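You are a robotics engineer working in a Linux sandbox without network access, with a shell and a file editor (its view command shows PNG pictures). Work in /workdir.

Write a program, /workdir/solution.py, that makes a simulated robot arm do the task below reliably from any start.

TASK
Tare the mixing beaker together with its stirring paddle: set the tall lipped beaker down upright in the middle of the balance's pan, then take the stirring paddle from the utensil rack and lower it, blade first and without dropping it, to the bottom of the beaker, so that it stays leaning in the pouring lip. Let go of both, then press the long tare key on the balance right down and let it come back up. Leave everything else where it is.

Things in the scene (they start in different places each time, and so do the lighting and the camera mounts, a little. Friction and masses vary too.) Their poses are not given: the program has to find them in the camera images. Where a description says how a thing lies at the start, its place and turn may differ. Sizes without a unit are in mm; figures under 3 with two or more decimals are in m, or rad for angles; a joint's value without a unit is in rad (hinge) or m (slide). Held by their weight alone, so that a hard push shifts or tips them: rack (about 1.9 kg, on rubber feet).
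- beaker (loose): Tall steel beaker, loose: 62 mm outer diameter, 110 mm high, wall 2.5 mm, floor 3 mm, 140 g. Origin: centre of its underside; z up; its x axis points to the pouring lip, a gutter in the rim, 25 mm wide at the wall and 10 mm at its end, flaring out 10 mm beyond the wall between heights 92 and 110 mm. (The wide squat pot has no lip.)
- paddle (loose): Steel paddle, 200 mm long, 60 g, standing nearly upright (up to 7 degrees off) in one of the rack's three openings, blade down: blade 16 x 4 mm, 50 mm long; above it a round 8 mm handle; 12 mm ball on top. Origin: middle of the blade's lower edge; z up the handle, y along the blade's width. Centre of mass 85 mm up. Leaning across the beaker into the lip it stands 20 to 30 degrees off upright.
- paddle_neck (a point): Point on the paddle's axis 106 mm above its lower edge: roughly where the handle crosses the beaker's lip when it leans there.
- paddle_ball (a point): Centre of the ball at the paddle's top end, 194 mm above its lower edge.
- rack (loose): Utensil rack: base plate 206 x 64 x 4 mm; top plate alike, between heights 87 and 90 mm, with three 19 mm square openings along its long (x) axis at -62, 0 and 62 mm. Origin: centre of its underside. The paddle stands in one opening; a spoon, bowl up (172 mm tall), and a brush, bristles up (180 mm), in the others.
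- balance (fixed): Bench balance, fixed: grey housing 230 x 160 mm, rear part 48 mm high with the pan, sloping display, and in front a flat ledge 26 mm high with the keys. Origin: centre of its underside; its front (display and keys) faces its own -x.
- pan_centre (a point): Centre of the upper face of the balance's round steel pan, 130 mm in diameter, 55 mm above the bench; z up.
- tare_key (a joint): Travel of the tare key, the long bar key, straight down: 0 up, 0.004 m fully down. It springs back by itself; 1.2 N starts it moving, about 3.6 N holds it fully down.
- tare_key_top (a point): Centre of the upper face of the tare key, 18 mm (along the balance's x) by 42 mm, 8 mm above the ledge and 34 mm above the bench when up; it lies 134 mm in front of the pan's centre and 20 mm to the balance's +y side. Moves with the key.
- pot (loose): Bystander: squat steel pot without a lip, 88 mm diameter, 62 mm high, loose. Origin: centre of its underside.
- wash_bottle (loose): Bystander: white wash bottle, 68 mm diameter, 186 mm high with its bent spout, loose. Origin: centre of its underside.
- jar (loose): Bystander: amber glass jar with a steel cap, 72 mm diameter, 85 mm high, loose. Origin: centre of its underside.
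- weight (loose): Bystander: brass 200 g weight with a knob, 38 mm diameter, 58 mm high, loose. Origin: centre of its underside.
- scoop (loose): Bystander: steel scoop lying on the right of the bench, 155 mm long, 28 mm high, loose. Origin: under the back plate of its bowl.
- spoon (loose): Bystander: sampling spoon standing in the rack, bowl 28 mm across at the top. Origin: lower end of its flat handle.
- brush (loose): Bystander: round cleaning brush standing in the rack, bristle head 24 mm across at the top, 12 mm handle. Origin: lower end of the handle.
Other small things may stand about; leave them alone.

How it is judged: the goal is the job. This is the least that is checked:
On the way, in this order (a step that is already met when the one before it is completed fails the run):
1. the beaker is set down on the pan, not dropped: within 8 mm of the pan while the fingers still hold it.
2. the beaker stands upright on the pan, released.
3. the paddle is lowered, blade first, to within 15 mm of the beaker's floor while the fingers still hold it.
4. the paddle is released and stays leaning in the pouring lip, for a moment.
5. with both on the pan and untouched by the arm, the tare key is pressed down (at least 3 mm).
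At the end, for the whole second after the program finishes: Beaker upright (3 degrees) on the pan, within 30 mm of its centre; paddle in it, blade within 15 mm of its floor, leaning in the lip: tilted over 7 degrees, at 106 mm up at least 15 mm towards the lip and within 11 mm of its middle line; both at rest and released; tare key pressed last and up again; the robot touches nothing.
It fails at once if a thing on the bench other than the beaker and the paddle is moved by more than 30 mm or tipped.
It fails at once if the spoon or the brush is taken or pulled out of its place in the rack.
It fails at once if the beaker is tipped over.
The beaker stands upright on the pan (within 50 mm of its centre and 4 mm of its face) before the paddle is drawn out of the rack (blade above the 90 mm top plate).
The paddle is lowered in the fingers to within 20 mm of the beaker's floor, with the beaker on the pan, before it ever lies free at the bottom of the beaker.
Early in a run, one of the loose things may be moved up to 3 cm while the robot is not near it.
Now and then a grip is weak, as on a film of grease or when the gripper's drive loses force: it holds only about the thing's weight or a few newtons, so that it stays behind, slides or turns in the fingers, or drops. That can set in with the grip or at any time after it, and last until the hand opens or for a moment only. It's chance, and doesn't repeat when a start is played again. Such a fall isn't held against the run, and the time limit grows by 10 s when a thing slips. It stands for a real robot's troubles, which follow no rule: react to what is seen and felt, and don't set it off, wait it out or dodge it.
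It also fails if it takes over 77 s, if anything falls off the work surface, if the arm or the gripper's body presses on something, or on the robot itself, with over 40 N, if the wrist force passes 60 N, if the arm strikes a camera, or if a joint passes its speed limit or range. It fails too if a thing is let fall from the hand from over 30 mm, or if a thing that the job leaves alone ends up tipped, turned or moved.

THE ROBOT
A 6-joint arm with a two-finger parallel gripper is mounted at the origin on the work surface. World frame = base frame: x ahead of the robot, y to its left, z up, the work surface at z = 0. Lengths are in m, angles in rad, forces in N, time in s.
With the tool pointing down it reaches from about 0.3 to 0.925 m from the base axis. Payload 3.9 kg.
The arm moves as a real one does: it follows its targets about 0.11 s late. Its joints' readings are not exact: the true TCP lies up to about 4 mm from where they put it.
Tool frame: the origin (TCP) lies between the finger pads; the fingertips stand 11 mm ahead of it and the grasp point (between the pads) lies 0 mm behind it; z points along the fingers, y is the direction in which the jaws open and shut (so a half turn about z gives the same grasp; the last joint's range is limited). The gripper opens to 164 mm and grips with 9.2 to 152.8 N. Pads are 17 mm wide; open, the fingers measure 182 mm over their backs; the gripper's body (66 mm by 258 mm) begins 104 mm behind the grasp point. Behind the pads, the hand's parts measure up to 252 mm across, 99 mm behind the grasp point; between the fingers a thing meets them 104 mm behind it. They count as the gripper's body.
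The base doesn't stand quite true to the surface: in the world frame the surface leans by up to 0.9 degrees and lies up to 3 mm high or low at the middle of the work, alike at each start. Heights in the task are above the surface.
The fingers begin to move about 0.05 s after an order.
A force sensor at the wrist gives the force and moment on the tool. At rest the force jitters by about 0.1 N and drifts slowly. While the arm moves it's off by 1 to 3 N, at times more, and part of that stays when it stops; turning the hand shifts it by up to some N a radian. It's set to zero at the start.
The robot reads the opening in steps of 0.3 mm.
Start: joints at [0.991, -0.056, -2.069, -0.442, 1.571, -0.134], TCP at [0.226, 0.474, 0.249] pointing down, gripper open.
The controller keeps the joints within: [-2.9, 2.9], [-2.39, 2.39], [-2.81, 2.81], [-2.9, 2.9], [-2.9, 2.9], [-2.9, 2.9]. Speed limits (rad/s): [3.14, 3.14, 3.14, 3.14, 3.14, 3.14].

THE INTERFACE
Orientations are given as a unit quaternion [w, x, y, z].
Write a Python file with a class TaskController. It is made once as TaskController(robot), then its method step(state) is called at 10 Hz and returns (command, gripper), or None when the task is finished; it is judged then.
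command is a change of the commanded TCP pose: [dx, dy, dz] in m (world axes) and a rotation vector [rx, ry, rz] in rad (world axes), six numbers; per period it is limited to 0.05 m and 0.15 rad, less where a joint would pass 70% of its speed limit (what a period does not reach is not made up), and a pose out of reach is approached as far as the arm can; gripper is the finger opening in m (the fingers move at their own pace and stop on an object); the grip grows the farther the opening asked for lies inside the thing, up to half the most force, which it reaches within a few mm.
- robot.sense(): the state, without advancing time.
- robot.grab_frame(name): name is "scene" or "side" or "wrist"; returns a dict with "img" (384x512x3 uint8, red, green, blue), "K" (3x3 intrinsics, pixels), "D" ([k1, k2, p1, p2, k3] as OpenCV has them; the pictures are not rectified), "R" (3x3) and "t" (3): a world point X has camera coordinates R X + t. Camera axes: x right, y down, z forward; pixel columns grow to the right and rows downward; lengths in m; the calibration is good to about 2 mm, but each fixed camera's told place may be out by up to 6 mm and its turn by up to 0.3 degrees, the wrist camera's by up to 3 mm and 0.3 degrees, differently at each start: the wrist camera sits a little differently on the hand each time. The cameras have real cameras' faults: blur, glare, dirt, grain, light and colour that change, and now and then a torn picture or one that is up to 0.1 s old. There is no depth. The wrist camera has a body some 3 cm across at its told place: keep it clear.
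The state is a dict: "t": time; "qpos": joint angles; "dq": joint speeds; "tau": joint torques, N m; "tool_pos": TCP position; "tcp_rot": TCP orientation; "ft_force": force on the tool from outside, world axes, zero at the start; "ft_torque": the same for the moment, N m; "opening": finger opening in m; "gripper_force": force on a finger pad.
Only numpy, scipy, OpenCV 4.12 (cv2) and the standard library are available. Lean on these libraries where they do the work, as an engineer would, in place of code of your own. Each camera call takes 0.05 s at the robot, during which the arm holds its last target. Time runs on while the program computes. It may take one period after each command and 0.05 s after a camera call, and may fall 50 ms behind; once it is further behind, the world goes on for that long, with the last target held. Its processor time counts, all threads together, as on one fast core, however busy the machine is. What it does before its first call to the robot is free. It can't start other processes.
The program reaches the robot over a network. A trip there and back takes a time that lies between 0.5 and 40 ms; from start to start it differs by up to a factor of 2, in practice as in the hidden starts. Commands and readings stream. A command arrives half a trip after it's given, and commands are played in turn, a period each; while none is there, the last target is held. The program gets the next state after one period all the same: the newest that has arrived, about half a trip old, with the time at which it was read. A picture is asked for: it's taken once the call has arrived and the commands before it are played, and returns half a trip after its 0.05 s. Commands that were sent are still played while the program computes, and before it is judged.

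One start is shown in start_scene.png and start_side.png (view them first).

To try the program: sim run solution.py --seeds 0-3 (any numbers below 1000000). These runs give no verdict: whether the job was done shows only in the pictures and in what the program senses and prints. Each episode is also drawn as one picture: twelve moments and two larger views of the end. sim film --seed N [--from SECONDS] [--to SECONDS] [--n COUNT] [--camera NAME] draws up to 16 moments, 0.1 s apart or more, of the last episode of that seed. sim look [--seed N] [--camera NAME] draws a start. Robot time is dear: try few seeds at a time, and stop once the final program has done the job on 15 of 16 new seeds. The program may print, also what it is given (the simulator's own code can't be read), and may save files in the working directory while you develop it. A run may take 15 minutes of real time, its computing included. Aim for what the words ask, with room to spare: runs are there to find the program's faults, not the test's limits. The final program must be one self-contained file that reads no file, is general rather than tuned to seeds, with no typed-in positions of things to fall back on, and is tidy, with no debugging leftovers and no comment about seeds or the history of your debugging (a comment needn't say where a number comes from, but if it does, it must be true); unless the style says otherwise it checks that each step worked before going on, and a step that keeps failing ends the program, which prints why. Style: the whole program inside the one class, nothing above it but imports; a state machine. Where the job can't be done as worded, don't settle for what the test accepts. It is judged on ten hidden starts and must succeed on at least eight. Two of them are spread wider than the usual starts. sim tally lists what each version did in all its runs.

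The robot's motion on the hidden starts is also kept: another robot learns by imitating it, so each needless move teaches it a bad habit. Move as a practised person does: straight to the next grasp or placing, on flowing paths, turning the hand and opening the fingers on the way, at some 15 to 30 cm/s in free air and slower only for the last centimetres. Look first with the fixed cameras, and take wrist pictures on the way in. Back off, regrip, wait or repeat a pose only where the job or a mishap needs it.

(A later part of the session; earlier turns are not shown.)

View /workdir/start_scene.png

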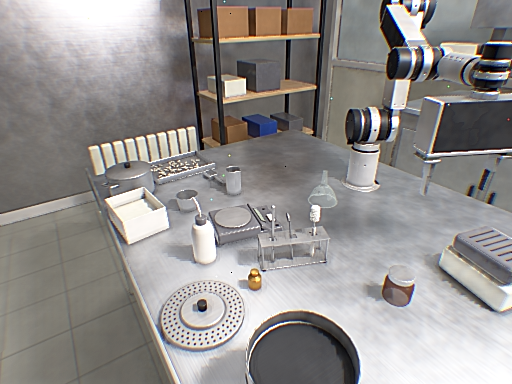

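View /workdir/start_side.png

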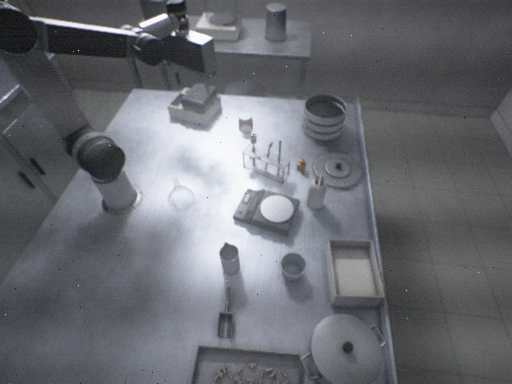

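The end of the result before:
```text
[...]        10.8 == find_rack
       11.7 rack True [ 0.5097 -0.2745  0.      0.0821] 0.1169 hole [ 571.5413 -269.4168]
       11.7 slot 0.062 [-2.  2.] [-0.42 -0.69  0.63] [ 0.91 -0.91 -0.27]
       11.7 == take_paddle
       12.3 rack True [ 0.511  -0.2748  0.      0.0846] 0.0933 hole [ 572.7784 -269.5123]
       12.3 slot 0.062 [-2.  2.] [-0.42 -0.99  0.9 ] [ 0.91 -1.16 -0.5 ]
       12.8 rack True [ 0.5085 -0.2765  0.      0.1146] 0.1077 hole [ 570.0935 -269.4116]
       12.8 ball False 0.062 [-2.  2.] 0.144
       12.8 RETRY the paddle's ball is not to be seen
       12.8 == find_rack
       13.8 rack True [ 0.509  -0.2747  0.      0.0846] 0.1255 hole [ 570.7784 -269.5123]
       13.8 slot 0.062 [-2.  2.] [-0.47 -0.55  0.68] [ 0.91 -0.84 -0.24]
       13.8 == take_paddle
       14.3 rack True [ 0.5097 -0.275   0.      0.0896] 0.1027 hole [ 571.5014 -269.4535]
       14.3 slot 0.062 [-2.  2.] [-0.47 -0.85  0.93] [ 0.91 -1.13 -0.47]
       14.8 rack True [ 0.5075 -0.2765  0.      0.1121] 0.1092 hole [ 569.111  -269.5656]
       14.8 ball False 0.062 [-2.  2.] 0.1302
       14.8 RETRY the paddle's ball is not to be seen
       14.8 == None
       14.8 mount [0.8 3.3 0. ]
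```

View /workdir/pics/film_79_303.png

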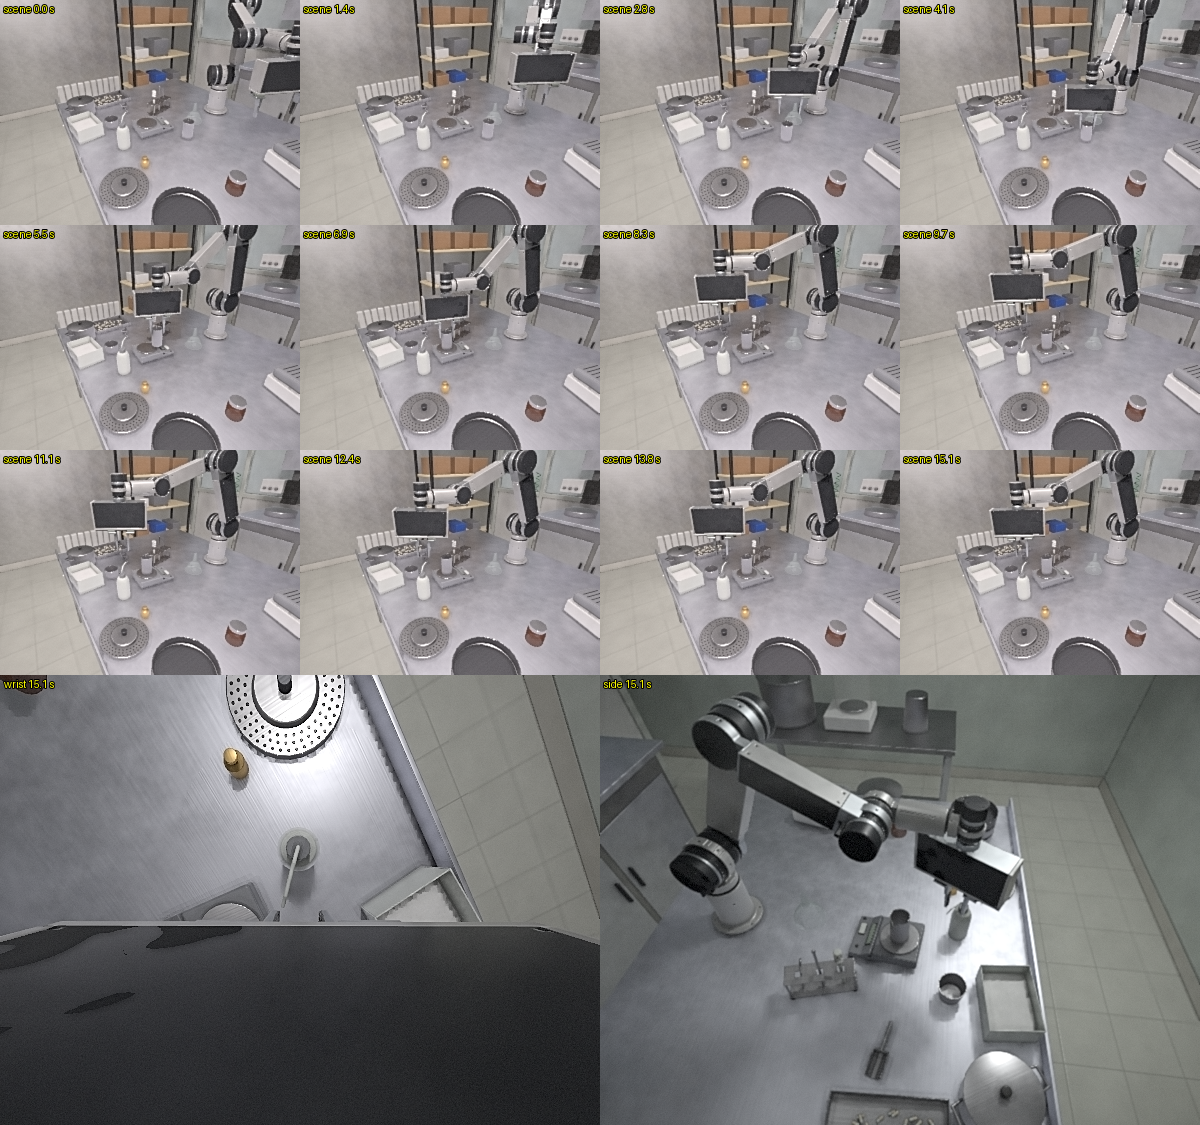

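```bash
cd /workdir && cat dev/off.py; cat dev/t9.py; python3 - <<'E'
import pickle,cv2,numpy as np
rows=[]
for s in (303,304,307):
    d=pickle.load(open(f'data/r{s}.pkl','rb'))
    fr=d['fr']; print([f['name'] for f in fr[:6]])
    w=[f for f in fr if f['name']=='wrist' and f['state']=='take_paddle']
    rows.append(np.hstack([fr[0]['img'],fr[2]['img'],w[0]['img'],w[1]['img']])[:,:,::-1])
cv2.imwrite('pics/z.png',np.vstack(rows))
d=pickle.load(open('data/s000.pkl','rb')); print(type(d), d.keys() if hasattr(d,'keys') else len(d))
E
```

View /workdir/pics/z.png

```text
import sys; sys.path.insert(0,'/workdir')
from solution import *
import pickle,time,re
np.set_printoptions(precision=2,suppress=True,linewidth=190)
def views(path):
    d=pickle.load(open(path,'rb')); q=[]
    class R:
        def grab_frame(_,n): R.f=q.pop(0); return R.f
        def sense(_): return R.f['st']
    c=TaskController(R()); out=[]
    for f in [f for f in d['fr'] if f['name']=='wrist']:
        st=f['st']; q.append(f); c.now=st; c.tcp=c.BENCH_TURN.T@(st['tool_pos']-c.BENCH_ORIGIN); c.tool=c.BENCH_TURN.T@Rotation.from_quat(st['tcp_rot'],scalar_first=True).as_matrix()
        v=c.look_wrist(); v.f=f; out.append(v)
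    return c,out,d
def nums(l): return [float(x) for x in re.search(r'\[(.*?)\]',l)[1].split()]
from off import *
for s in range(200,212):
    d=pickle.load(open(f'/workdir/data/r{s}.pkl','rb')); F=d['fr']
    q={n:[f for f in F if f['name']==n] for n in('scene','side','wrist')}
    class R:
        def grab_frame(_,n): return q[n].pop(0)
        def sense(_): return F[0]['st']
    last={n:q[n][-1] for n in q}; c=TaskController(R()); c.step(F[0]['st']); out=[]
    for n,p in [('rack',c.rack)]+[(k,v) for k,v in c.cans.items() if k!='beaker']:
        r=[]
        for v0,nm in zip(c.fixed_views,('scene','side')):
            a,ea=c.fit(c.models[n],p,v0,.009,.04*(n=='rack')); b,eb=c.fit(c.models[n],a,c.make_view([last[nm]]),.03,.08*(n=='rack'))
            r.append((eb/ea,c.apart(a,b)*1e3))
        out.append('%s %.1f'%(n,max(r)[1]))
    print(s,out)
['scene', 'scene', 'side', 'side', 'wrist', 'wrist']
['scene', 'scene', 'side', 'side', 'wrist', 'wrist']
['scene', 'scene', 'side', 'side', 'wrist', 'wrist']
<class 'dict'> dict_keys(['st', 'f'])
```

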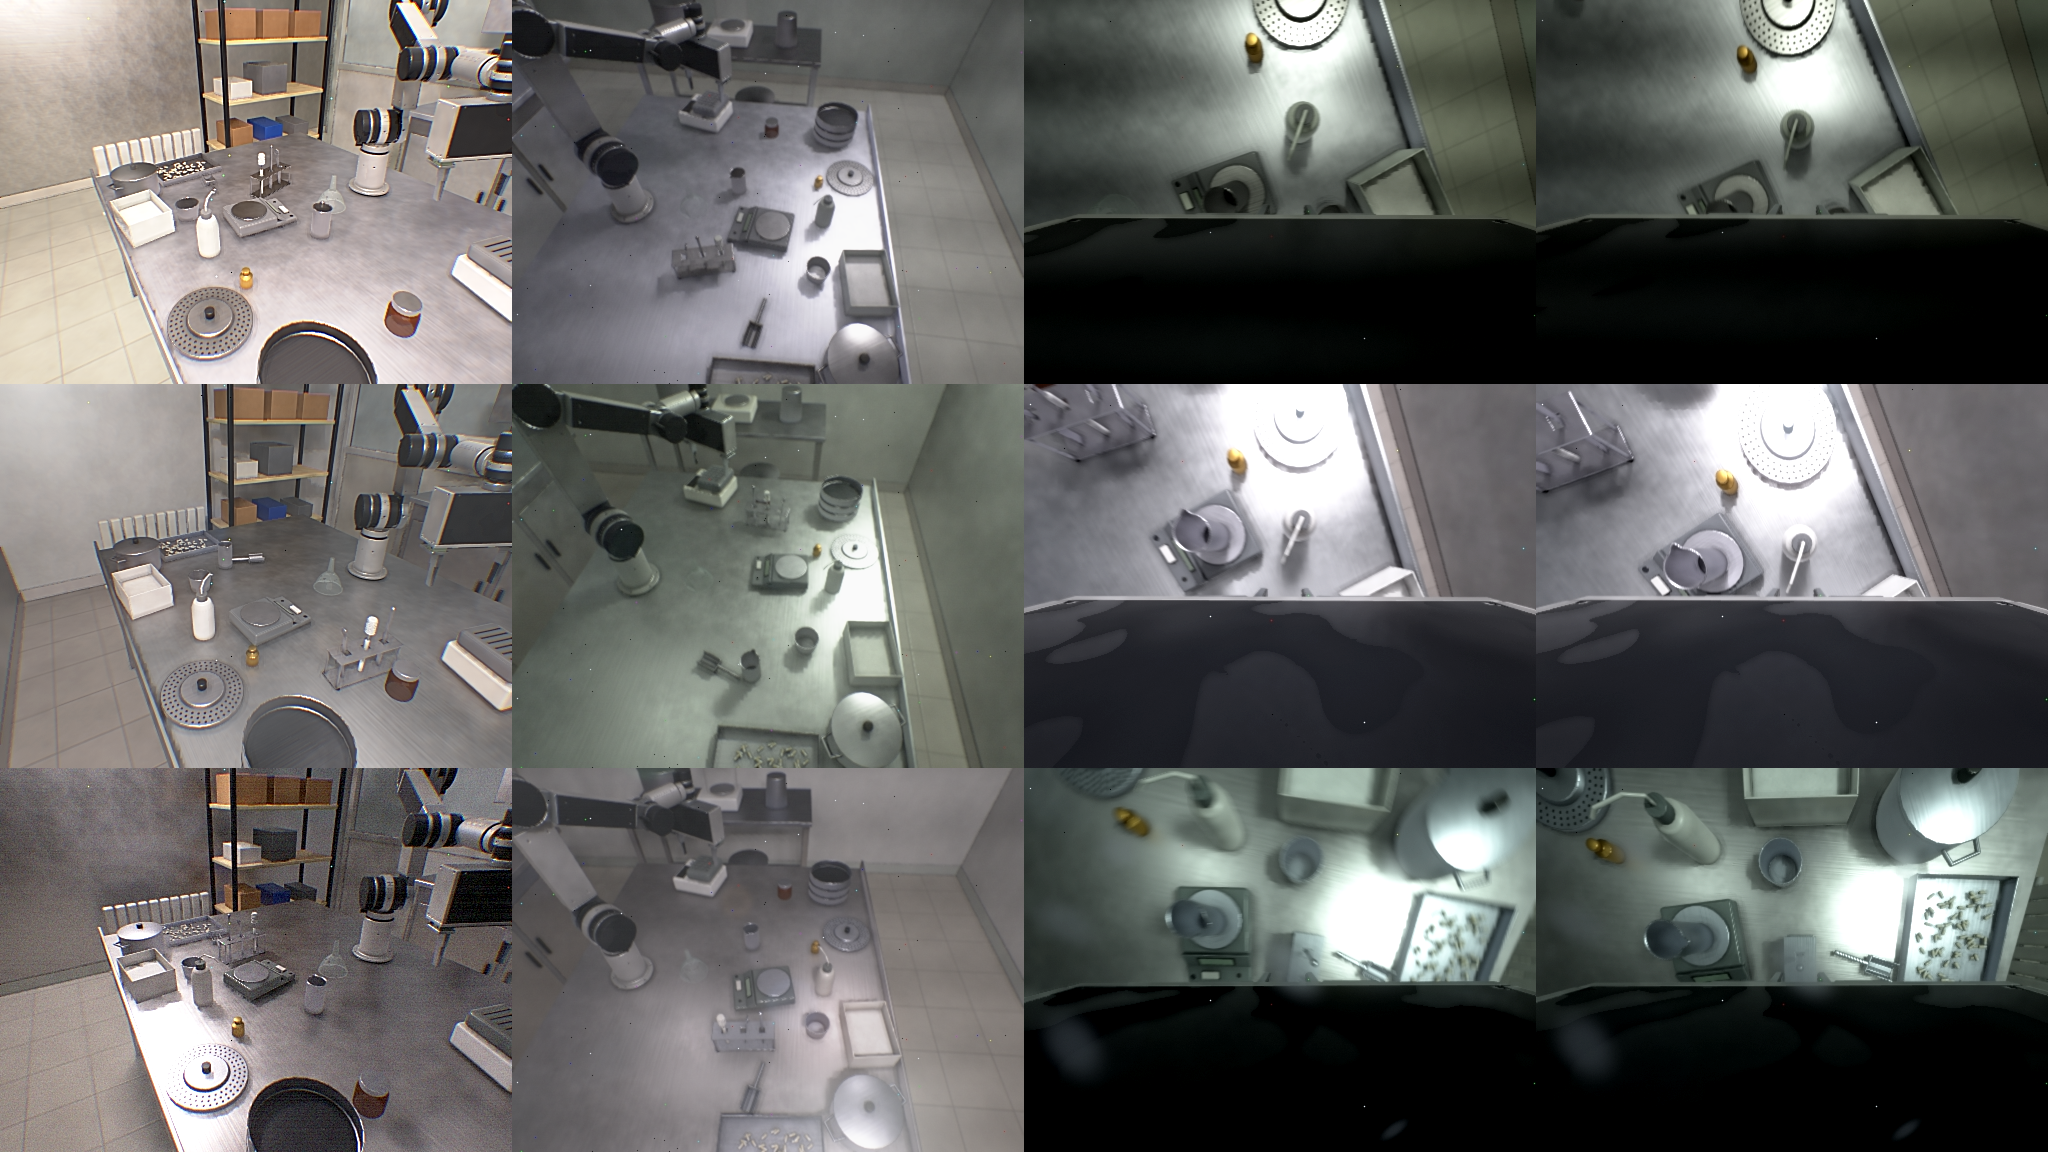

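```bash
cd /workdir/dev && cat > rk.py <<'E'
from off import *
import glob,os
def starts():
    for p in sorted(glob.glob('/workdir/data/s0*.pkl'))+sorted(glob.glob('/workdir/data/r*.pkl')):
        d=pickle.load(open(p,'rb')); n=os.path.basename(p)[:-4]
        if n[0]=='s':
            q={k:list(v) for k,v in d['f'].items()}; st=d['st']
        else:
            if int(n[1:])<24: continue
            q={k:[f for f in d['fr'] if f['name']==k] for k in('scene','side','wrist')}; st=d['fr'][0]['st']
        yield n,q,st
def boot(q,st,C=TaskController):
    q={k:list(v)*3 for k,v in q.items()}
    class R:
        def grab_frame(_,n): return q[n].pop(0)
        def sense(_): return st
    c=C(R()); c.step(st); return c
if __name__=='__main__':
    class C(TaskController):
        def candidates(s,n,*a,**k):
            o=super().candidates(n,*a,**k); s.__dict__.setdefault('cc',{})[n]=o; return o
    for n,q,st in starts():
        c=boot(q,st,C)
        print(n,' | '.join('%.3f %s'%(k.score,k.pose[[0,1,3]]) for k in c.cc['rack'][:6]))
E
python3 - <<'E'
import pickle
d=pickle.load(open('/workdir/data/s000.pkl','rb')); print(type(d['f']), {k:(type(v),len(v)) for k,v in d['f'].items()})
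E
python3 rk.py
cd ..; python3 - <<'E'
import pickle,cv2,numpy as np
d=pickle.load(open('data/r307.pkl','rb')); ims=[]
for f in [f for f in d['fr'] if f['name']=='wrist' and f['state'] in('take_paddle','find_rack')][:10]:
    im=f['img'][130:225,215:335,::-1]; ims.append(cv2.resize(im,None,fx=3.4,fy=3.4,interpolation=cv2.INTER_CUBIC))
cv2.imwrite('pics/z.png',np.vstack([np.hstack(ims[:5]),np.hstack(ims[5:])]))
E
```

View /workdir/pics/z.png

```text
Traceback (most recent call last):
  File "<stdin>", line 2, in <module>
AttributeError: 'list' object has no attribute 'items'
Traceback (most recent call last):
  File "/workdir/dev/rk.py", line 22, in <module>
    for n,q,st in starts():
                  ~~~~~~^^
  File "/workdir/dev/rk.py", line 7, in starts
    q={k:list(v) for k,v in d['f'].items()}; st=d['st']
                            ^^^^^^^^^^^^
AttributeError: 'list' object has no attribute 'items'
```

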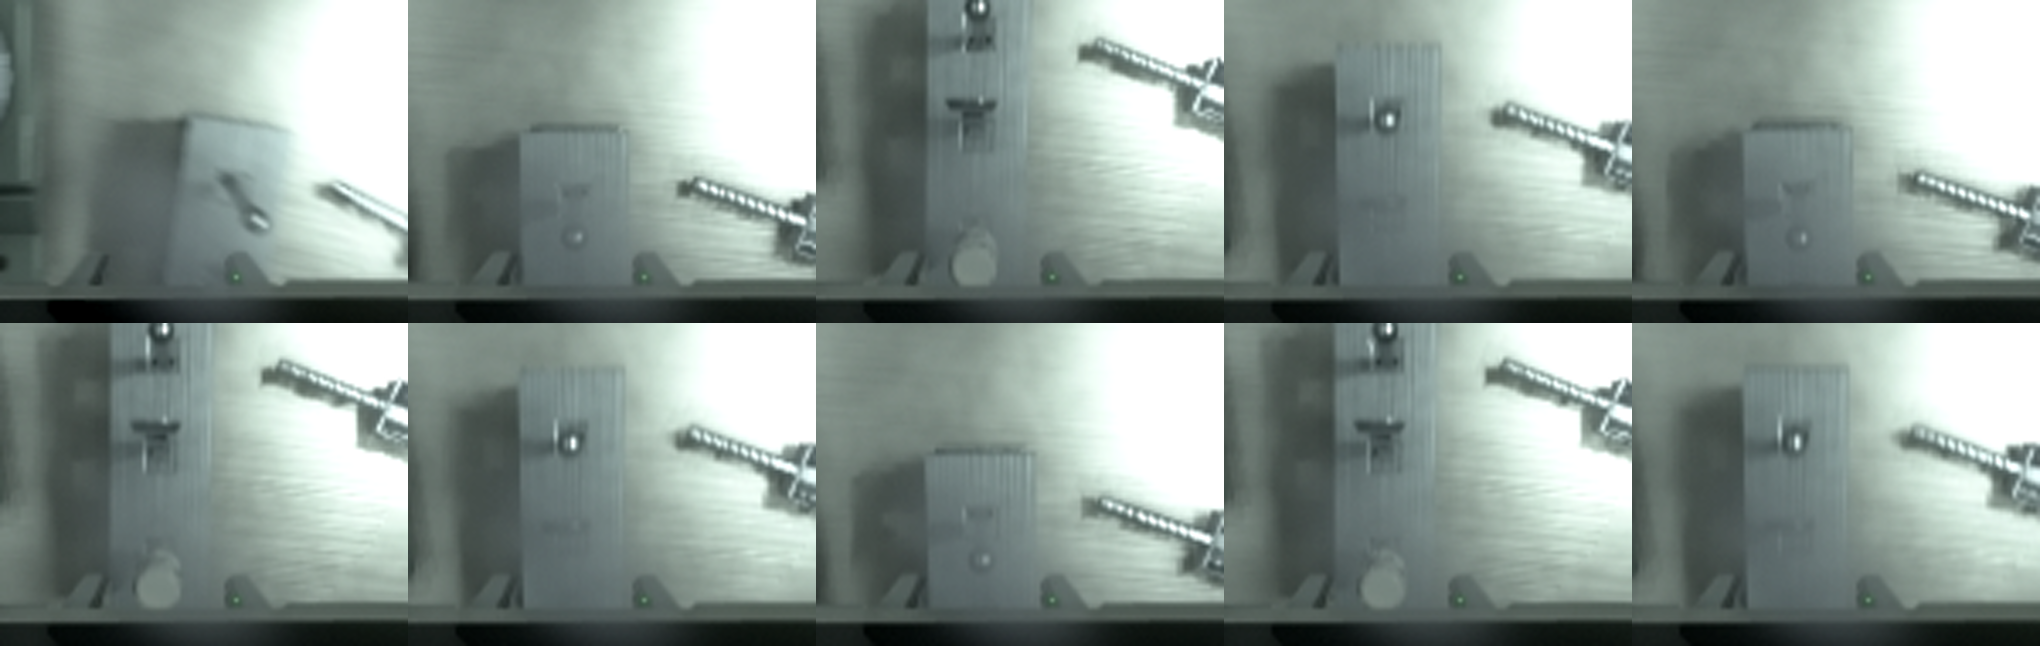

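```bash
cd /workdir/dev && cat grab.py | head -30; python3 - <<'E'
import pickle
d=pickle.load(open('/workdir/data/s000.pkl','rb')); print([(type(v), v[0] if isinstance(v,tuple) else list(v.keys())) for v in d['f']])
E
```

```text
import numpy as np, pickle, os, glob, time
class TaskController:
    def __init__(s, robot):
        s.r=robot
    def step(s, st):
        out={'st':st,'f':[]}
        for k in range(3):
          for n in ('scene','side','wrist'):
            f=s.r.grab_frame(n); f['name']=n; out['f'].append(f)
        i=len(glob.glob('/workdir/data/g_*.pkl'))
        tag='%08d'%(abs(hash(out['f'][0]['t'].tobytes()))%10**8)
        pickle.dump(out,open('/workdir/data/g_%s.pkl'%tag,'wb'))
        print(tag)
        return None
[(<class 'dict'>, ['img', 'K', 'D', 'R', 't', 'name']), (<class 'dict'>, ['img', 'K', 'D', 'R', 't', 'name']), (<class 'dict'>, ['img', 'K', 'D', 'R', 't', 'name']), (<class 'dict'>, ['img', 'K', 'D', 'R', 't', 'name']), (<class 'dict'>, ['img', 'K', 'D', 'R', 't', 'name']), (<class 'dict'>, ['img', 'K', 'D', 'R', 't', 'name']), (<class 'dict'>, ['img', 'K', 'D', 'R', 't', 'name']), (<class 'dict'>, ['img', 'K', 'D', 'R', 't', 'name']), (<class 'dict'>, ['img', 'K', 'D', 'R', 't', 'name'])]
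```

```bash
cd /workdir/dev && sed -i "s/q={k:list(v) for k,v in d\['f'\].items()}/q={k:[f for f in d['f'] if f['name']==k] for k in('scene','side','wrist')}/" rk.py && python3 rk.py
```

```text
s000 0.376 [ 0.42 -0.27  0.28] | 0.250 [ 0.71  0.12 -0.56] | 0.247 [ 0.51 -0.3  -1.29] | 0.222 [ 0.43 -0.29  0.52] | 0.207 [ 0.68 -0.51 -0.05] | 0.187 [ 0.65  0.11 -1.22]
s001 0.378 [ 0.59 -0.24  0.44] | 0.320 [ 0.68 -0.5   0.04] | 0.295 [ 0.66 -0.51  0.07] | 0.235 [ 0.61 -0.51  0.07] | 0.229 [ 0.72 -0.49  0.16] | 0.220 [ 0.59 -0.51  0.11]
s002 0.373 [ 0.57 -0.3   0.12] | 0.307 [ 0.79 -0.06  1.2 ] | 0.303 [ 0.69 -0.49  0.09] | 0.295 [ 0.81 -0.07  1.48] | 0.294 [ 0.67 -0.5  -0.07] | 0.276 [ 0.73 -0.31 -0.23]
s003 0.391 [ 0.45 -0.4  -0.19] | 0.389 [ 0.76 -0.08  1.15] | 0.342 [ 0.75 -0.1   1.15] | 0.315 [ 0.83 -0.1   1.22] | 0.313 [ 0.82 -0.11  1.22] | 0.274 [ 0.8  -0.09 -1.57]
s004 0.350 [ 0.63 -0.29  0.16] | 0.226 [ 0.78 -0.02  1.45] | 0.213 [ 0.79  0.13 -1.54] | 0.209 [0.72 0.03 1.29] | 0.204 [ 0.68 -0.5   0.  ] | 0.202 [ 0.66  0.09 -0.24]
s005 0.282 [ 0.43  0.38 -0.19] | 0.251 [ 0.82 -0.05  1.41] | 0.211 [ 0.82 -0.25 -1.45] | 0.205 [ 0.8   0.12 -1.26] | 0.197 [ 0.69 -0.49 -0.07] | 0.140 [ 0.52 -0.43 -1.29]
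s006 0.399 [ 0.49  0.29 -0.09] | 0.240 [ 0.76  0.12 -1.5 ] | 0.225 [0.76 0.03 1.22] | 0.225 [ 0.44 -0.29 -1.01] | 0.215 [ 0.41 -0.33 -1.06] | 0.187 [ 0.41 -0.29 -1.29]
s007 0.401 [ 0.54 -0.26  0.38] | 0.224 [ 0.69 -0.5   0.04] | 0.211 [ 0.49 -0.28  0.35] | 0.203 [ 0.58 -0.5   0.  ] | 0.201 [ 0.82 -0.03  1.38] | 0.194 [ 0.66 -0.5   0.04]
s008 0.469 [ 0.58  0.21 -0.09] | 0.238 [0.58 0.18 0.24] | 0.234 [0.56 0.24 0.24] | 0.227 [ 0.76 -0.05  1.22] | 0.215 [ 0.69 -0.5  -0.11] | 0.173 [ 0.85 -0.26 -1.22]
s009 0.380 [0.59 0.26 0.28] | 0.287 [ 0.68 -0.51  0.  ] | 0.273 [ 0.65 -0.51  0.04] | 0.241 [ 0.41 -0.3  -1.13] | 0.237 [0.59 0.2  0.19] | 0.196 [ 0.72  0.29 -1.45]
s010 0.423 [ 0.57 -0.17  0.63] | 0.259 [ 0.68 -0.5  -0.04] | 0.254 [ 0.49 -0.26  1.15] | 0.231 [ 0.81 -0.1   1.38] | 0.224 [ 0.58 -0.19  0.84] | 0.177 [ 0.45 -0.1  -1.13]
s011 0.383 [ 0.4   0.21 -0.26] | 0.233 [ 0.66  0.04 -0.16] | 0.233 [ 0.71 -0.01  1.22] | 0.221 [0.41 0.16 0.86] | 0.217 [ 0.75 -0.07  1.17] | 0.167 [0.38 0.15 0.75]
s012 0.511 [ 0.64 -0.27  0.07] | 0.315 [ 0.83 -0.02  1.38] | 0.281 [0.8  0.17 1.45] | 0.265 [ 0.8  -0.18  1.34] | 0.255 [ 0.66 -0.49 -0.11] | 0.252 [ 0.81 -0.16  1.38]
s013 0.432 [ 0.45 -0.23 -0.44] | 0.310 [ 0.47 -0.25 -0.4 ] | 0.290 [ 0.68 -0.51 -0.07] | 0.279 [ 0.78 -0.09 -1.38] | 0.278 [ 0.72 -0.09  1.1 ] | 0.262 [0.72 0.08 1.29]
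s014 0.351 [ 0.58  0.23 -0.09] | 0.267 [ 0.67 -0.5   0.04] | 0.240 [ 0.64 -0.5   0.04] | 0.239 [0.78 0.03 1.26] | 0.226 [ 0.81  0.18 -1.64] | 0.221 [ 0.71 -0.49  0.12]
s015 0.334 [ 0.61  0.23 -0.07] | 0.273 [ 0.68 -0.5  -0.04] | 0.245 [ 0.65 -0.5   0.04] | 0.231 [ 0.82  0.1  -1.29] | 0.203 [ 0.62 -0.5   0.04] | 0.195 [ 0.58 -0.5   0.  ]
s016 0.390 [ 0.43 -0.22  0.  ] | 0.328 [ 0.66 -0.5   0.  ] | 0.318 [ 0.81 -0.12  1.33] | 0.281 [ 0.64 -0.5   0.09] | 0.258 [ 0.44 -0.19 -0.47] | 0.199 [ 0.41 -0.29  1.06]
s017 0.433 [0.5  0.33 0.28] | 0.241 [ 0.83 -0.03  1.38] | 0.224 [ 0.69 -0.5  -0.04] | 0.221 [ 0.82 -0.26 -1.45] | 0.216 [0.51 0.27 0.23] | 0.206 [ 0.45 -0.33 -1.19]
s018 0.355 [0.48 0.41 0.52] | 0.316 [ 0.66 -0.5   0.04] | 0.303 [ 0.68 -0.49  0.  ] | 0.258 [ 0.43 -0.45 -0.82] | 0.222 [ 0.4  -0.48 -1.22] | 0.221 [ 0.63 -0.5   0.04]
s019 0.508 [ 0.52  0.21 -0.47] | 0.316 [ 0.75 -0.03  1.13] | 0.267 [ 0.54  0.23 -0.89] | 0.251 [ 0.74 -0.06  1.13] | 0.245 [0.81 0.13 1.33] | 0.218 [ 0.69 -0.49  0.  ]
s020 0.471 [0.6  0.18 0.12] | 0.222 [0.66 0.18 0.05] | 0.213 [0.59 0.2  0.51] | 0.185 [ 0.56 -0.5   0.23] | 0.178 [ 0.47 -0.52 -0.91] | 0.149 [ 0.6  -0.5   0.28]
s021 0.302 [0.53 0.28 0.  ] | 0.207 [ 0.69 -0.5   0.  ] | 0.184 [ 0.66 -0.52 -0.05] | 0.159 [ 0.76 -0.02  1.26] | 0.155 [ 0.64 -0.5   0.04] | 0.139 [ 0.59 -0.49  0.04]
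s022 0.330 [0.49 0.42 0.66] | 0.299 [ 0.78 -0.03  1.17] | 0.287 [ 0.81  0.13 -1.57] | 0.270 [ 0.68 -0.5   0.  ] | 0.261 [0.77 0.12 1.26] | 0.257 [ 0.73 -0.01  1.26]
s023 0.507 [ 0.45 -0.32  0.09] | 0.240 [ 0.64 -0.5   0.  ] | 0.231 [ 0.66 -0.51 -0.05] | 0.231 [ 0.42 -0.32  0.09] | 0.221 [ 0.67 -0.5  -0.04] | 0.190 [ 0.61 -0.51 -0.04]
r100 0.340 [0.46 0.34 0.04] | 0.236 [ 0.53 -0.42 -1.22] | 0.227 [ 0.54 -0.37 -0.87] | 0.201 [ 0.51 -0.39 -1.22] | 0.194 [ 0.55 -0.44 -1.22] | 0.192 [ 0.68 -0.5  -0.11]
r101 0.419 [ 0.57 -0.2  -0.19] | 0.253 [ 0.83 -0.11  1.26] | 0.233 [ 0.59 -0.17 -0.54] | 0.232 [ 0.57 -0.23 -0.56] | 0.206 [ 0.69 -0.5  -0.11] | 0.202 [0.55 0.42 0.91]
r102 0.416 [ 0.51 -0.25 -0.23] | 0.282 [ 0.82  0.11 -1.5 ] | 0.279 [ 0.81 -0.03  1.29] | 0.277 [ 0.51 -0.23 -0.42] | 0.242 [ 0.68 -0.5   0.  ] | 0.197 [ 0.65 -0.5   0.04]
r103 0.449 [ 0.43  0.2  -0.19] | 0.196 [ 0.32 -0.23 -0.47] | 0.195 [ 0.41 -0.32 -0.79] | 0.192 [ 0.55 -0.11 -1.45] | 0.191 [ 0.26 -0.19 -0.59] | 0.181 [ 0.68 -0.49 -0.07]
r104 0.444 [ 0.55  0.43 -0.04] | 0.294 [ 0.82 -0.03  1.22] | 0.265 [0.55 0.4  0.21] | 0.251 [0.63 0.49 1.45] | 0.233 [0.53 0.46 0.37] | 0.212 [0.51 0.4  0.47]
r105 0.361 [ 0.39 -0.23  0.16] | 0.259 [ 0.39 -0.25  0.21] | 0.250 [ 0.39 -0.2  -0.16] | 0.241 [ 0.77 -0.09  1.2 ] | 0.213 [ 0.35 -0.23  0.21] | 0.174 [ 0.69 -0.5  -0.11]
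r200 0.395 [ 0.58  0.27 -0.23] | 0.203 [ 0.77  0.1  -1.38] | 0.187 [ 0.54 -0.51 -0.94] | 0.183 [0.6  0.25 0.28] | 0.178 [0.58 0.22 0.31] | 0.166 [ 0.85 -0.25 -1.17]
r201 0.505 [0.49 0.18 0.24] | 0.268 [ 0.51 -0.15  0.98] | 0.261 [0.47 0.22 0.75] | 0.244 [0.5  0.15 0.59] | 0.236 [0.49 0.24 0.75] | 0.212 [0.43 0.18 0.75]
r202 0.457 [ 0.47 -0.22  0.35] | 0.256 [ 0.42 -0.23  0.31] | 0.235 [ 0.82 -0.27 -1.45] | 0.235 [0.75 0.14 1.41] | 0.233 [ 0.48 -0.26  0.79] | 0.215 [ 0.78  0.2  -1.26]
r203 0.339 [ 0.58  0.26 -0.24] | 0.236 [ 0.78 -0.02  1.41] | 0.189 [ 0.85 -0.25 -1.22] | 0.183 [0.58 0.21 0.89] | 0.172 [ 0.66 -0.5  -0.11] | 0.157 [ 0.63 -0.49  0.  ]
r204 0.418 [ 0.56  0.24 -0.31] | 0.257 [ 0.69 -0.5   0.04] | 0.243 [ 0.83 -0.11  1.22] | 0.233 [ 0.84 -0.08  1.17] | 0.233 [ 0.82 -0.26 -1.45] | 0.194 [ 0.83 -0.31 -1.52]
r205 0.414 [ 0.41  0.22 -0.35] | 0.317 [ 0.81 -0.09  1.38] | 0.242 [ 0.68 -0.49 -0.11] | 0.224 [ 0.43  0.24 -0.75] | 0.219 [ 0.81 -0.29 -1.45] | 0.206 [ 0.54 -0.43 -1.48]
r206 0.343 [ 0.62 -0.34  0.44] | 0.222 [ 0.66 -0.32  0.47] | 0.191 [ 0.68 -0.49 -0.11] | 0.181 [ 0.84 -0.25  1.29] | 0.169 [ 0.69 -0.38  0.4 ] | 0.138 [ 0.5  -0.43 -1.45]
r207 0.264 [ 0.59 -0.14  0.44] | 0.187 [ 0.82 -0.07  1.45] | 0.182 [ 0.5  -0.42  1.41] | 0.171 [ 0.64 -0.49  0.12] | 0.162 [ 0.84 -0.08  1.1 ] | 0.159 [ 0.82 -0.27 -1.45]
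r208 0.442 [ 0.56 -0.43  0.21] | 0.307 [ 0.83 -0.02  1.29] | 0.294 [ 0.57 -0.41  0.24] | 0.253 [ 0.81 -0.05  1.19] | 0.229 [ 0.61 -0.42  0.26] | 0.187 [0.62 0.48 0.72]
r209 0.274 [ 0.54 -0.32 -0.16] | 0.198 [ 0.68 -0.5   0.  ] | 0.178 [ 0.5  -0.32 -0.09] | 0.162 [ 0.75 -0.35  0.12] | 0.147 [ 0.71 -0.48  0.12] | 0.123 [ 0.64 -0.5   0.04]
r210 0.453 [ 0.6  -0.24  0.11] | 0.303 [ 0.69 -0.49 -0.09] | 0.276 [ 0.55 -0.25  0.07] | 0.236 [ 0.56 -0.11 -1.45] | 0.213 [ 0.66 -0.52 -0.31] | 0.211 [ 0.65 -0.5   0.04]
r211 0.312 [ 0.61  0.26 -0.51] | 0.238 [ 0.82 -0.11  1.2 ] | 0.212 [ 0.85 -0.25  1.29] | 0.205 [ 0.77 -0.1   1.41] | 0.201 [0.58 0.35 0.79] | 0.188 [ 0.71  0.37 -0.51]
r303 0.412 [ 0.74 -0.08  1.13] | 0.374 [ 0.37 -0.23  0.31] | 0.327 [ 0.73 -0.1   1.13] | 0.289 [ 0.38 -0.26  0.52] | 0.281 [0.71 0.   1.26] | 0.251 [0.73 0.06 1.29]
r304 0.441 [ 0.77 -0.03  1.17] | 0.366 [ 0.76 -0.06  1.13] | 0.325 [ 0.49  0.41 -0.16] | 0.299 [ 0.83 -0.08  1.26] | 0.298 [0.76 0.1  1.26] | 0.297 [ 0.71 -0.03  1.26]
r307 0.361 [ 0.51 -0.27  0.09] | 0.261 [ 0.77  0.04 -1.45] | 0.249 [ 0.77  0.07 -1.41] | 0.244 [ 0.68 -0.49 -0.04] | 0.224 [ 0.46 -0.15 -1.38] | 0.219 [ 0.66 -0.5  -0.05]
```

```bash
cd /workdir/dev && cat > rk2.py <<'E'
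from rk import *
from multiprocessing import Pool
cv2.setNumThreads(1)
def one(a):
    n,q,st=a
    c=boot(q,st); truth=c.racks[{'r303':1,'r304':2}.get(n,0)]
    taken=[(p,.075) for p in c.cans.values()]+[(c.balance,.12)]
    spots,yaws=c.bench_spots(.011,taken),np.radians(np.arange(-90,90,9)); out=[]
    for sig,al in((0,0),(3,1),(5,1),(8,1)):
        vs=[]
        for v in c.fixed_views:
            m=al*cv2.GaussianBlur(v.edges,(0,0),sig) if sig else 0
            vs.append(c.altered(v,edges=v.edges-m,soft=v.soft-m))
        cs=c.candidates('rack',vs,spots,yaws,6)
        tops=c.lattice([0,0],(.016,.016),(.004,.004))
        def ut(k):
            ps=[c.fit(c.models['rack'],k.pose,v,.009,.04)[0] for v in c.fixed_views]
            e=lambda nm,sl:sum(c.match(c.models[nm],*c.standing(p,sl,tops),v) for v,p in zip(vs,ps)).max()/2
            P=[e('paddle',s) for s in c.SLOTS];B=[e('brush',s) for s in c.SLOTS]
            return max(P[i]+B[j] for i,j in itertools.permutations(range(3),2))/2
        for k in cs: k.u=ut(k)
        for w in (0,.4):
            sc=lambda k:(1-w)*k.score+w*k.u
            t=max([sc(k) for k in cs if c.apart(k.pose,truth)<.012],default=0); f=max([sc(k) for k in cs if c.apart(k.pose,truth)>.02],default=0)
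            out.append((t,f))
    return n,out
if __name__=='__main__':
    R=Pool(4).map(one,list(starts()))
    for n,o in R: print(n,'  '.join('%.2f/%.2f'%x for x in o))
    A=np.array([o for n,o in R]); r=A[...,1]/np.maximum(A[...,0],1e-3)
    print(r.mean(0),np.sort(r,0)[-3:])
E
python3 rk2.py
```

```text
s000 0.38/0.25  0.44/0.29  0.19/0.13  0.22/0.19  0.27/0.17  0.31/0.21  0.32/0.21  0.36/0.22
s001 0.38/0.32  0.42/0.24  0.20/0.13  0.24/0.16  0.28/0.17  0.33/0.21  0.33/0.23  0.38/0.24
s002 0.37/0.31  0.43/0.30  0.22/0.14  0.26/0.17  0.30/0.19  0.35/0.22  0.34/0.22  0.39/0.21
s003 0.39/0.39  0.41/0.33  0.18/0.15  0.21/0.15  0.26/0.23  0.29/0.22  0.33/0.28  0.34/0.25
s004 0.35/0.23  0.33/0.24  0.18/0.13  0.19/0.13  0.25/0.16  0.27/0.16  0.30/0.17  0.32/0.18
s005 0.28/0.25  0.32/0.21  0.14/0.11  0.17/0.14  0.20/0.16  0.23/0.15  0.24/0.19  0.26/0.17
s006 0.40/0.24  0.37/0.22  0.20/0.11  0.20/0.11  0.29/0.14  0.28/0.16  0.34/0.16  0.33/0.18
s007 0.40/0.22  0.46/0.26  0.21/0.12  0.26/0.15  0.29/0.16  0.36/0.21  0.34/0.20  0.42/0.25
s008 0.47/0.24  0.48/0.29  0.23/0.14  0.26/0.19  0.34/0.18  0.37/0.25  0.41/0.20  0.42/0.28
s009 0.38/0.29  0.43/0.22  0.19/0.13  0.21/0.14  0.27/0.17  0.30/0.17  0.32/0.20  0.34/0.20
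s010 0.42/0.26  0.47/0.32  0.20/0.12  0.24/0.13  0.29/0.16  0.32/0.19  0.35/0.21  0.38/0.23
s011 0.38/0.23  0.39/0.25  0.19/0.11  0.21/0.12  0.28/0.15  0.29/0.16  0.33/0.20  0.35/0.20
s012 0.51/0.32  0.48/0.26  0.23/0.15  0.27/0.20  0.34/0.24  0.37/0.25  0.42/0.29  0.43/0.27
s013 0.43/0.31  0.49/0.41  0.17/0.11  0.22/0.12  0.26/0.16  0.30/0.17  0.33/0.20  0.37/0.21
s014 0.35/0.27  0.39/0.24  0.16/0.12  0.20/0.12  0.24/0.17  0.28/0.15  0.29/0.21  0.33/0.19
s015 0.33/0.27  0.37/0.25  0.19/0.14  0.23/0.17  0.26/0.17  0.30/0.22  0.30/0.21  0.33/0.25
s016 0.39/0.33  0.46/0.26  0.18/0.12  0.23/0.13  0.26/0.17  0.32/0.18  0.32/0.23  0.38/0.22
s017 0.43/0.24  0.46/0.20  0.23/0.12  0.26/0.13  0.31/0.17  0.35/0.15  0.36/0.21  0.40/0.18
s018 0.36/0.32  0.36/0.26  0.16/0.13  0.17/0.12  0.22/0.18  0.24/0.16  0.26/0.23  0.28/0.20
s019 0.51/0.32  0.52/0.31  0.27/0.16  0.29/0.23  0.37/0.21  0.39/0.29  0.43/0.24  0.44/0.32
s020 0.47/0.22  0.47/0.32  0.25/0.13  0.28/0.19  0.35/0.18  0.38/0.26  0.41/0.22  0.44/0.30
s021 0.30/0.21  0.33/0.18  0.14/0.10  0.19/0.11  0.20/0.14  0.25/0.15  0.25/0.19  0.29/0.20
s022 0.33/0.30  0.37/0.29  0.15/0.11  0.19/0.13  0.21/0.17  0.25/0.18  0.25/0.22  0.29/0.22
s023 0.51/0.24  0.43/0.22  0.27/0.12  0.25/0.16  0.36/0.16  0.33/0.21  0.43/0.19  0.38/0.24
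r100 0.34/0.24  0.31/0.24  0.18/0.11  0.18/0.12  0.26/0.16  0.25/0.16  0.30/0.18  0.28/0.17
r101 0.42/0.25  0.45/0.30  0.21/0.13  0.24/0.15  0.29/0.18  0.33/0.20  0.35/0.22  0.39/0.26
r102 0.42/0.28  0.44/0.32  0.17/0.10  0.22/0.12  0.26/0.17  0.30/0.17  0.33/0.21  0.37/0.23
r103 0.45/0.20  0.38/0.22  0.23/0.14  0.23/0.14  0.33/0.18  0.31/0.17  0.39/0.19  0.35/0.19
r104 0.44/0.29  0.46/0.30  0.21/0.14  0.23/0.17  0.30/0.18  0.32/0.19  0.37/0.22  0.39/0.22
r105 0.36/0.26  0.43/0.34  0.16/0.12  0.22/0.14  0.23/0.17  0.30/0.14  0.28/0.20  0.35/0.23
r200 0.39/0.20  0.42/0.23  0.17/0.11  0.22/0.16  0.26/0.16  0.30/0.18  0.31/0.22  0.35/0.21
r201 0.50/0.27  0.52/0.28  0.24/0.13  0.26/0.18  0.35/0.18  0.37/0.16  0.41/0.23  0.43/0.20
r202 0.46/0.26  0.49/0.34  0.25/0.15  0.28/0.21  0.35/0.19  0.37/0.27  0.40/0.21  0.42/0.30
r203 0.34/0.24  0.39/0.20  0.16/0.10  0.20/0.10  0.23/0.14  0.27/0.14  0.28/0.19  0.33/0.17
r204 0.42/0.26  0.45/0.23  0.21/0.13  0.26/0.17  0.28/0.18  0.34/0.20  0.34/0.21  0.40/0.20
r205 0.41/0.32  0.39/0.27  0.21/0.15  0.22/0.13  0.30/0.22  0.30/0.18  0.35/0.28  0.35/0.23
r206 0.34/0.22  0.33/0.21  0.19/0.14  0.20/0.15  0.25/0.17  0.26/0.19  0.29/0.18  0.29/0.21
r207 0.26/0.19  0.29/0.19  0.15/0.12  0.19/0.13  0.21/0.17  0.25/0.16  0.24/0.20  0.28/0.19
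r208 0.44/0.31  0.41/0.29  0.21/0.13  0.24/0.14  0.28/0.18  0.31/0.22  0.34/0.21  0.36/0.24
r209 0.27/0.20  0.31/0.20  0.13/0.11  0.17/0.11  0.20/0.15  0.24/0.14  0.24/0.15  0.28/0.15
r210 0.45/0.30  0.45/0.29  0.22/0.15  0.24/0.16  0.33/0.20  0.35/0.22  0.39/0.23  0.42/0.26
r211 0.31/0.24  0.38/0.23  0.16/0.11  0.22/0.12  0.23/0.15  0.29/0.16  0.27/0.18  0.32/0.18
r303 0.37/0.41  0.42/0.36  0.16/0.15  0.21/0.15  0.25/0.24  0.30/0.21  0.31/0.30  0.36/0.27
r304 0.33/0.44  0.36/0.40  0.17/0.11  0.21/0.13  0.23/0.18  0.27/0.19  0.27/0.27  0.31/0.27
r307 0.36/0.26  0.37/0.24  0.17/0.14  0.21/0.17  0.24/0.17  0.28/0.17  0.30/0.19  0.33/0.19
[0.71 0.66 0.67 0.66 0.65 0.62 0.66 0.62] [[1.   0.84 0.85 0.79 0.84 0.74 0.87 0.75]
 [1.1  0.86 0.87 0.81 0.89 0.75 0.98 0.75]
 [1.35 1.14 0.92 0.84 0.95 0.75 1.01 0.87]]
```

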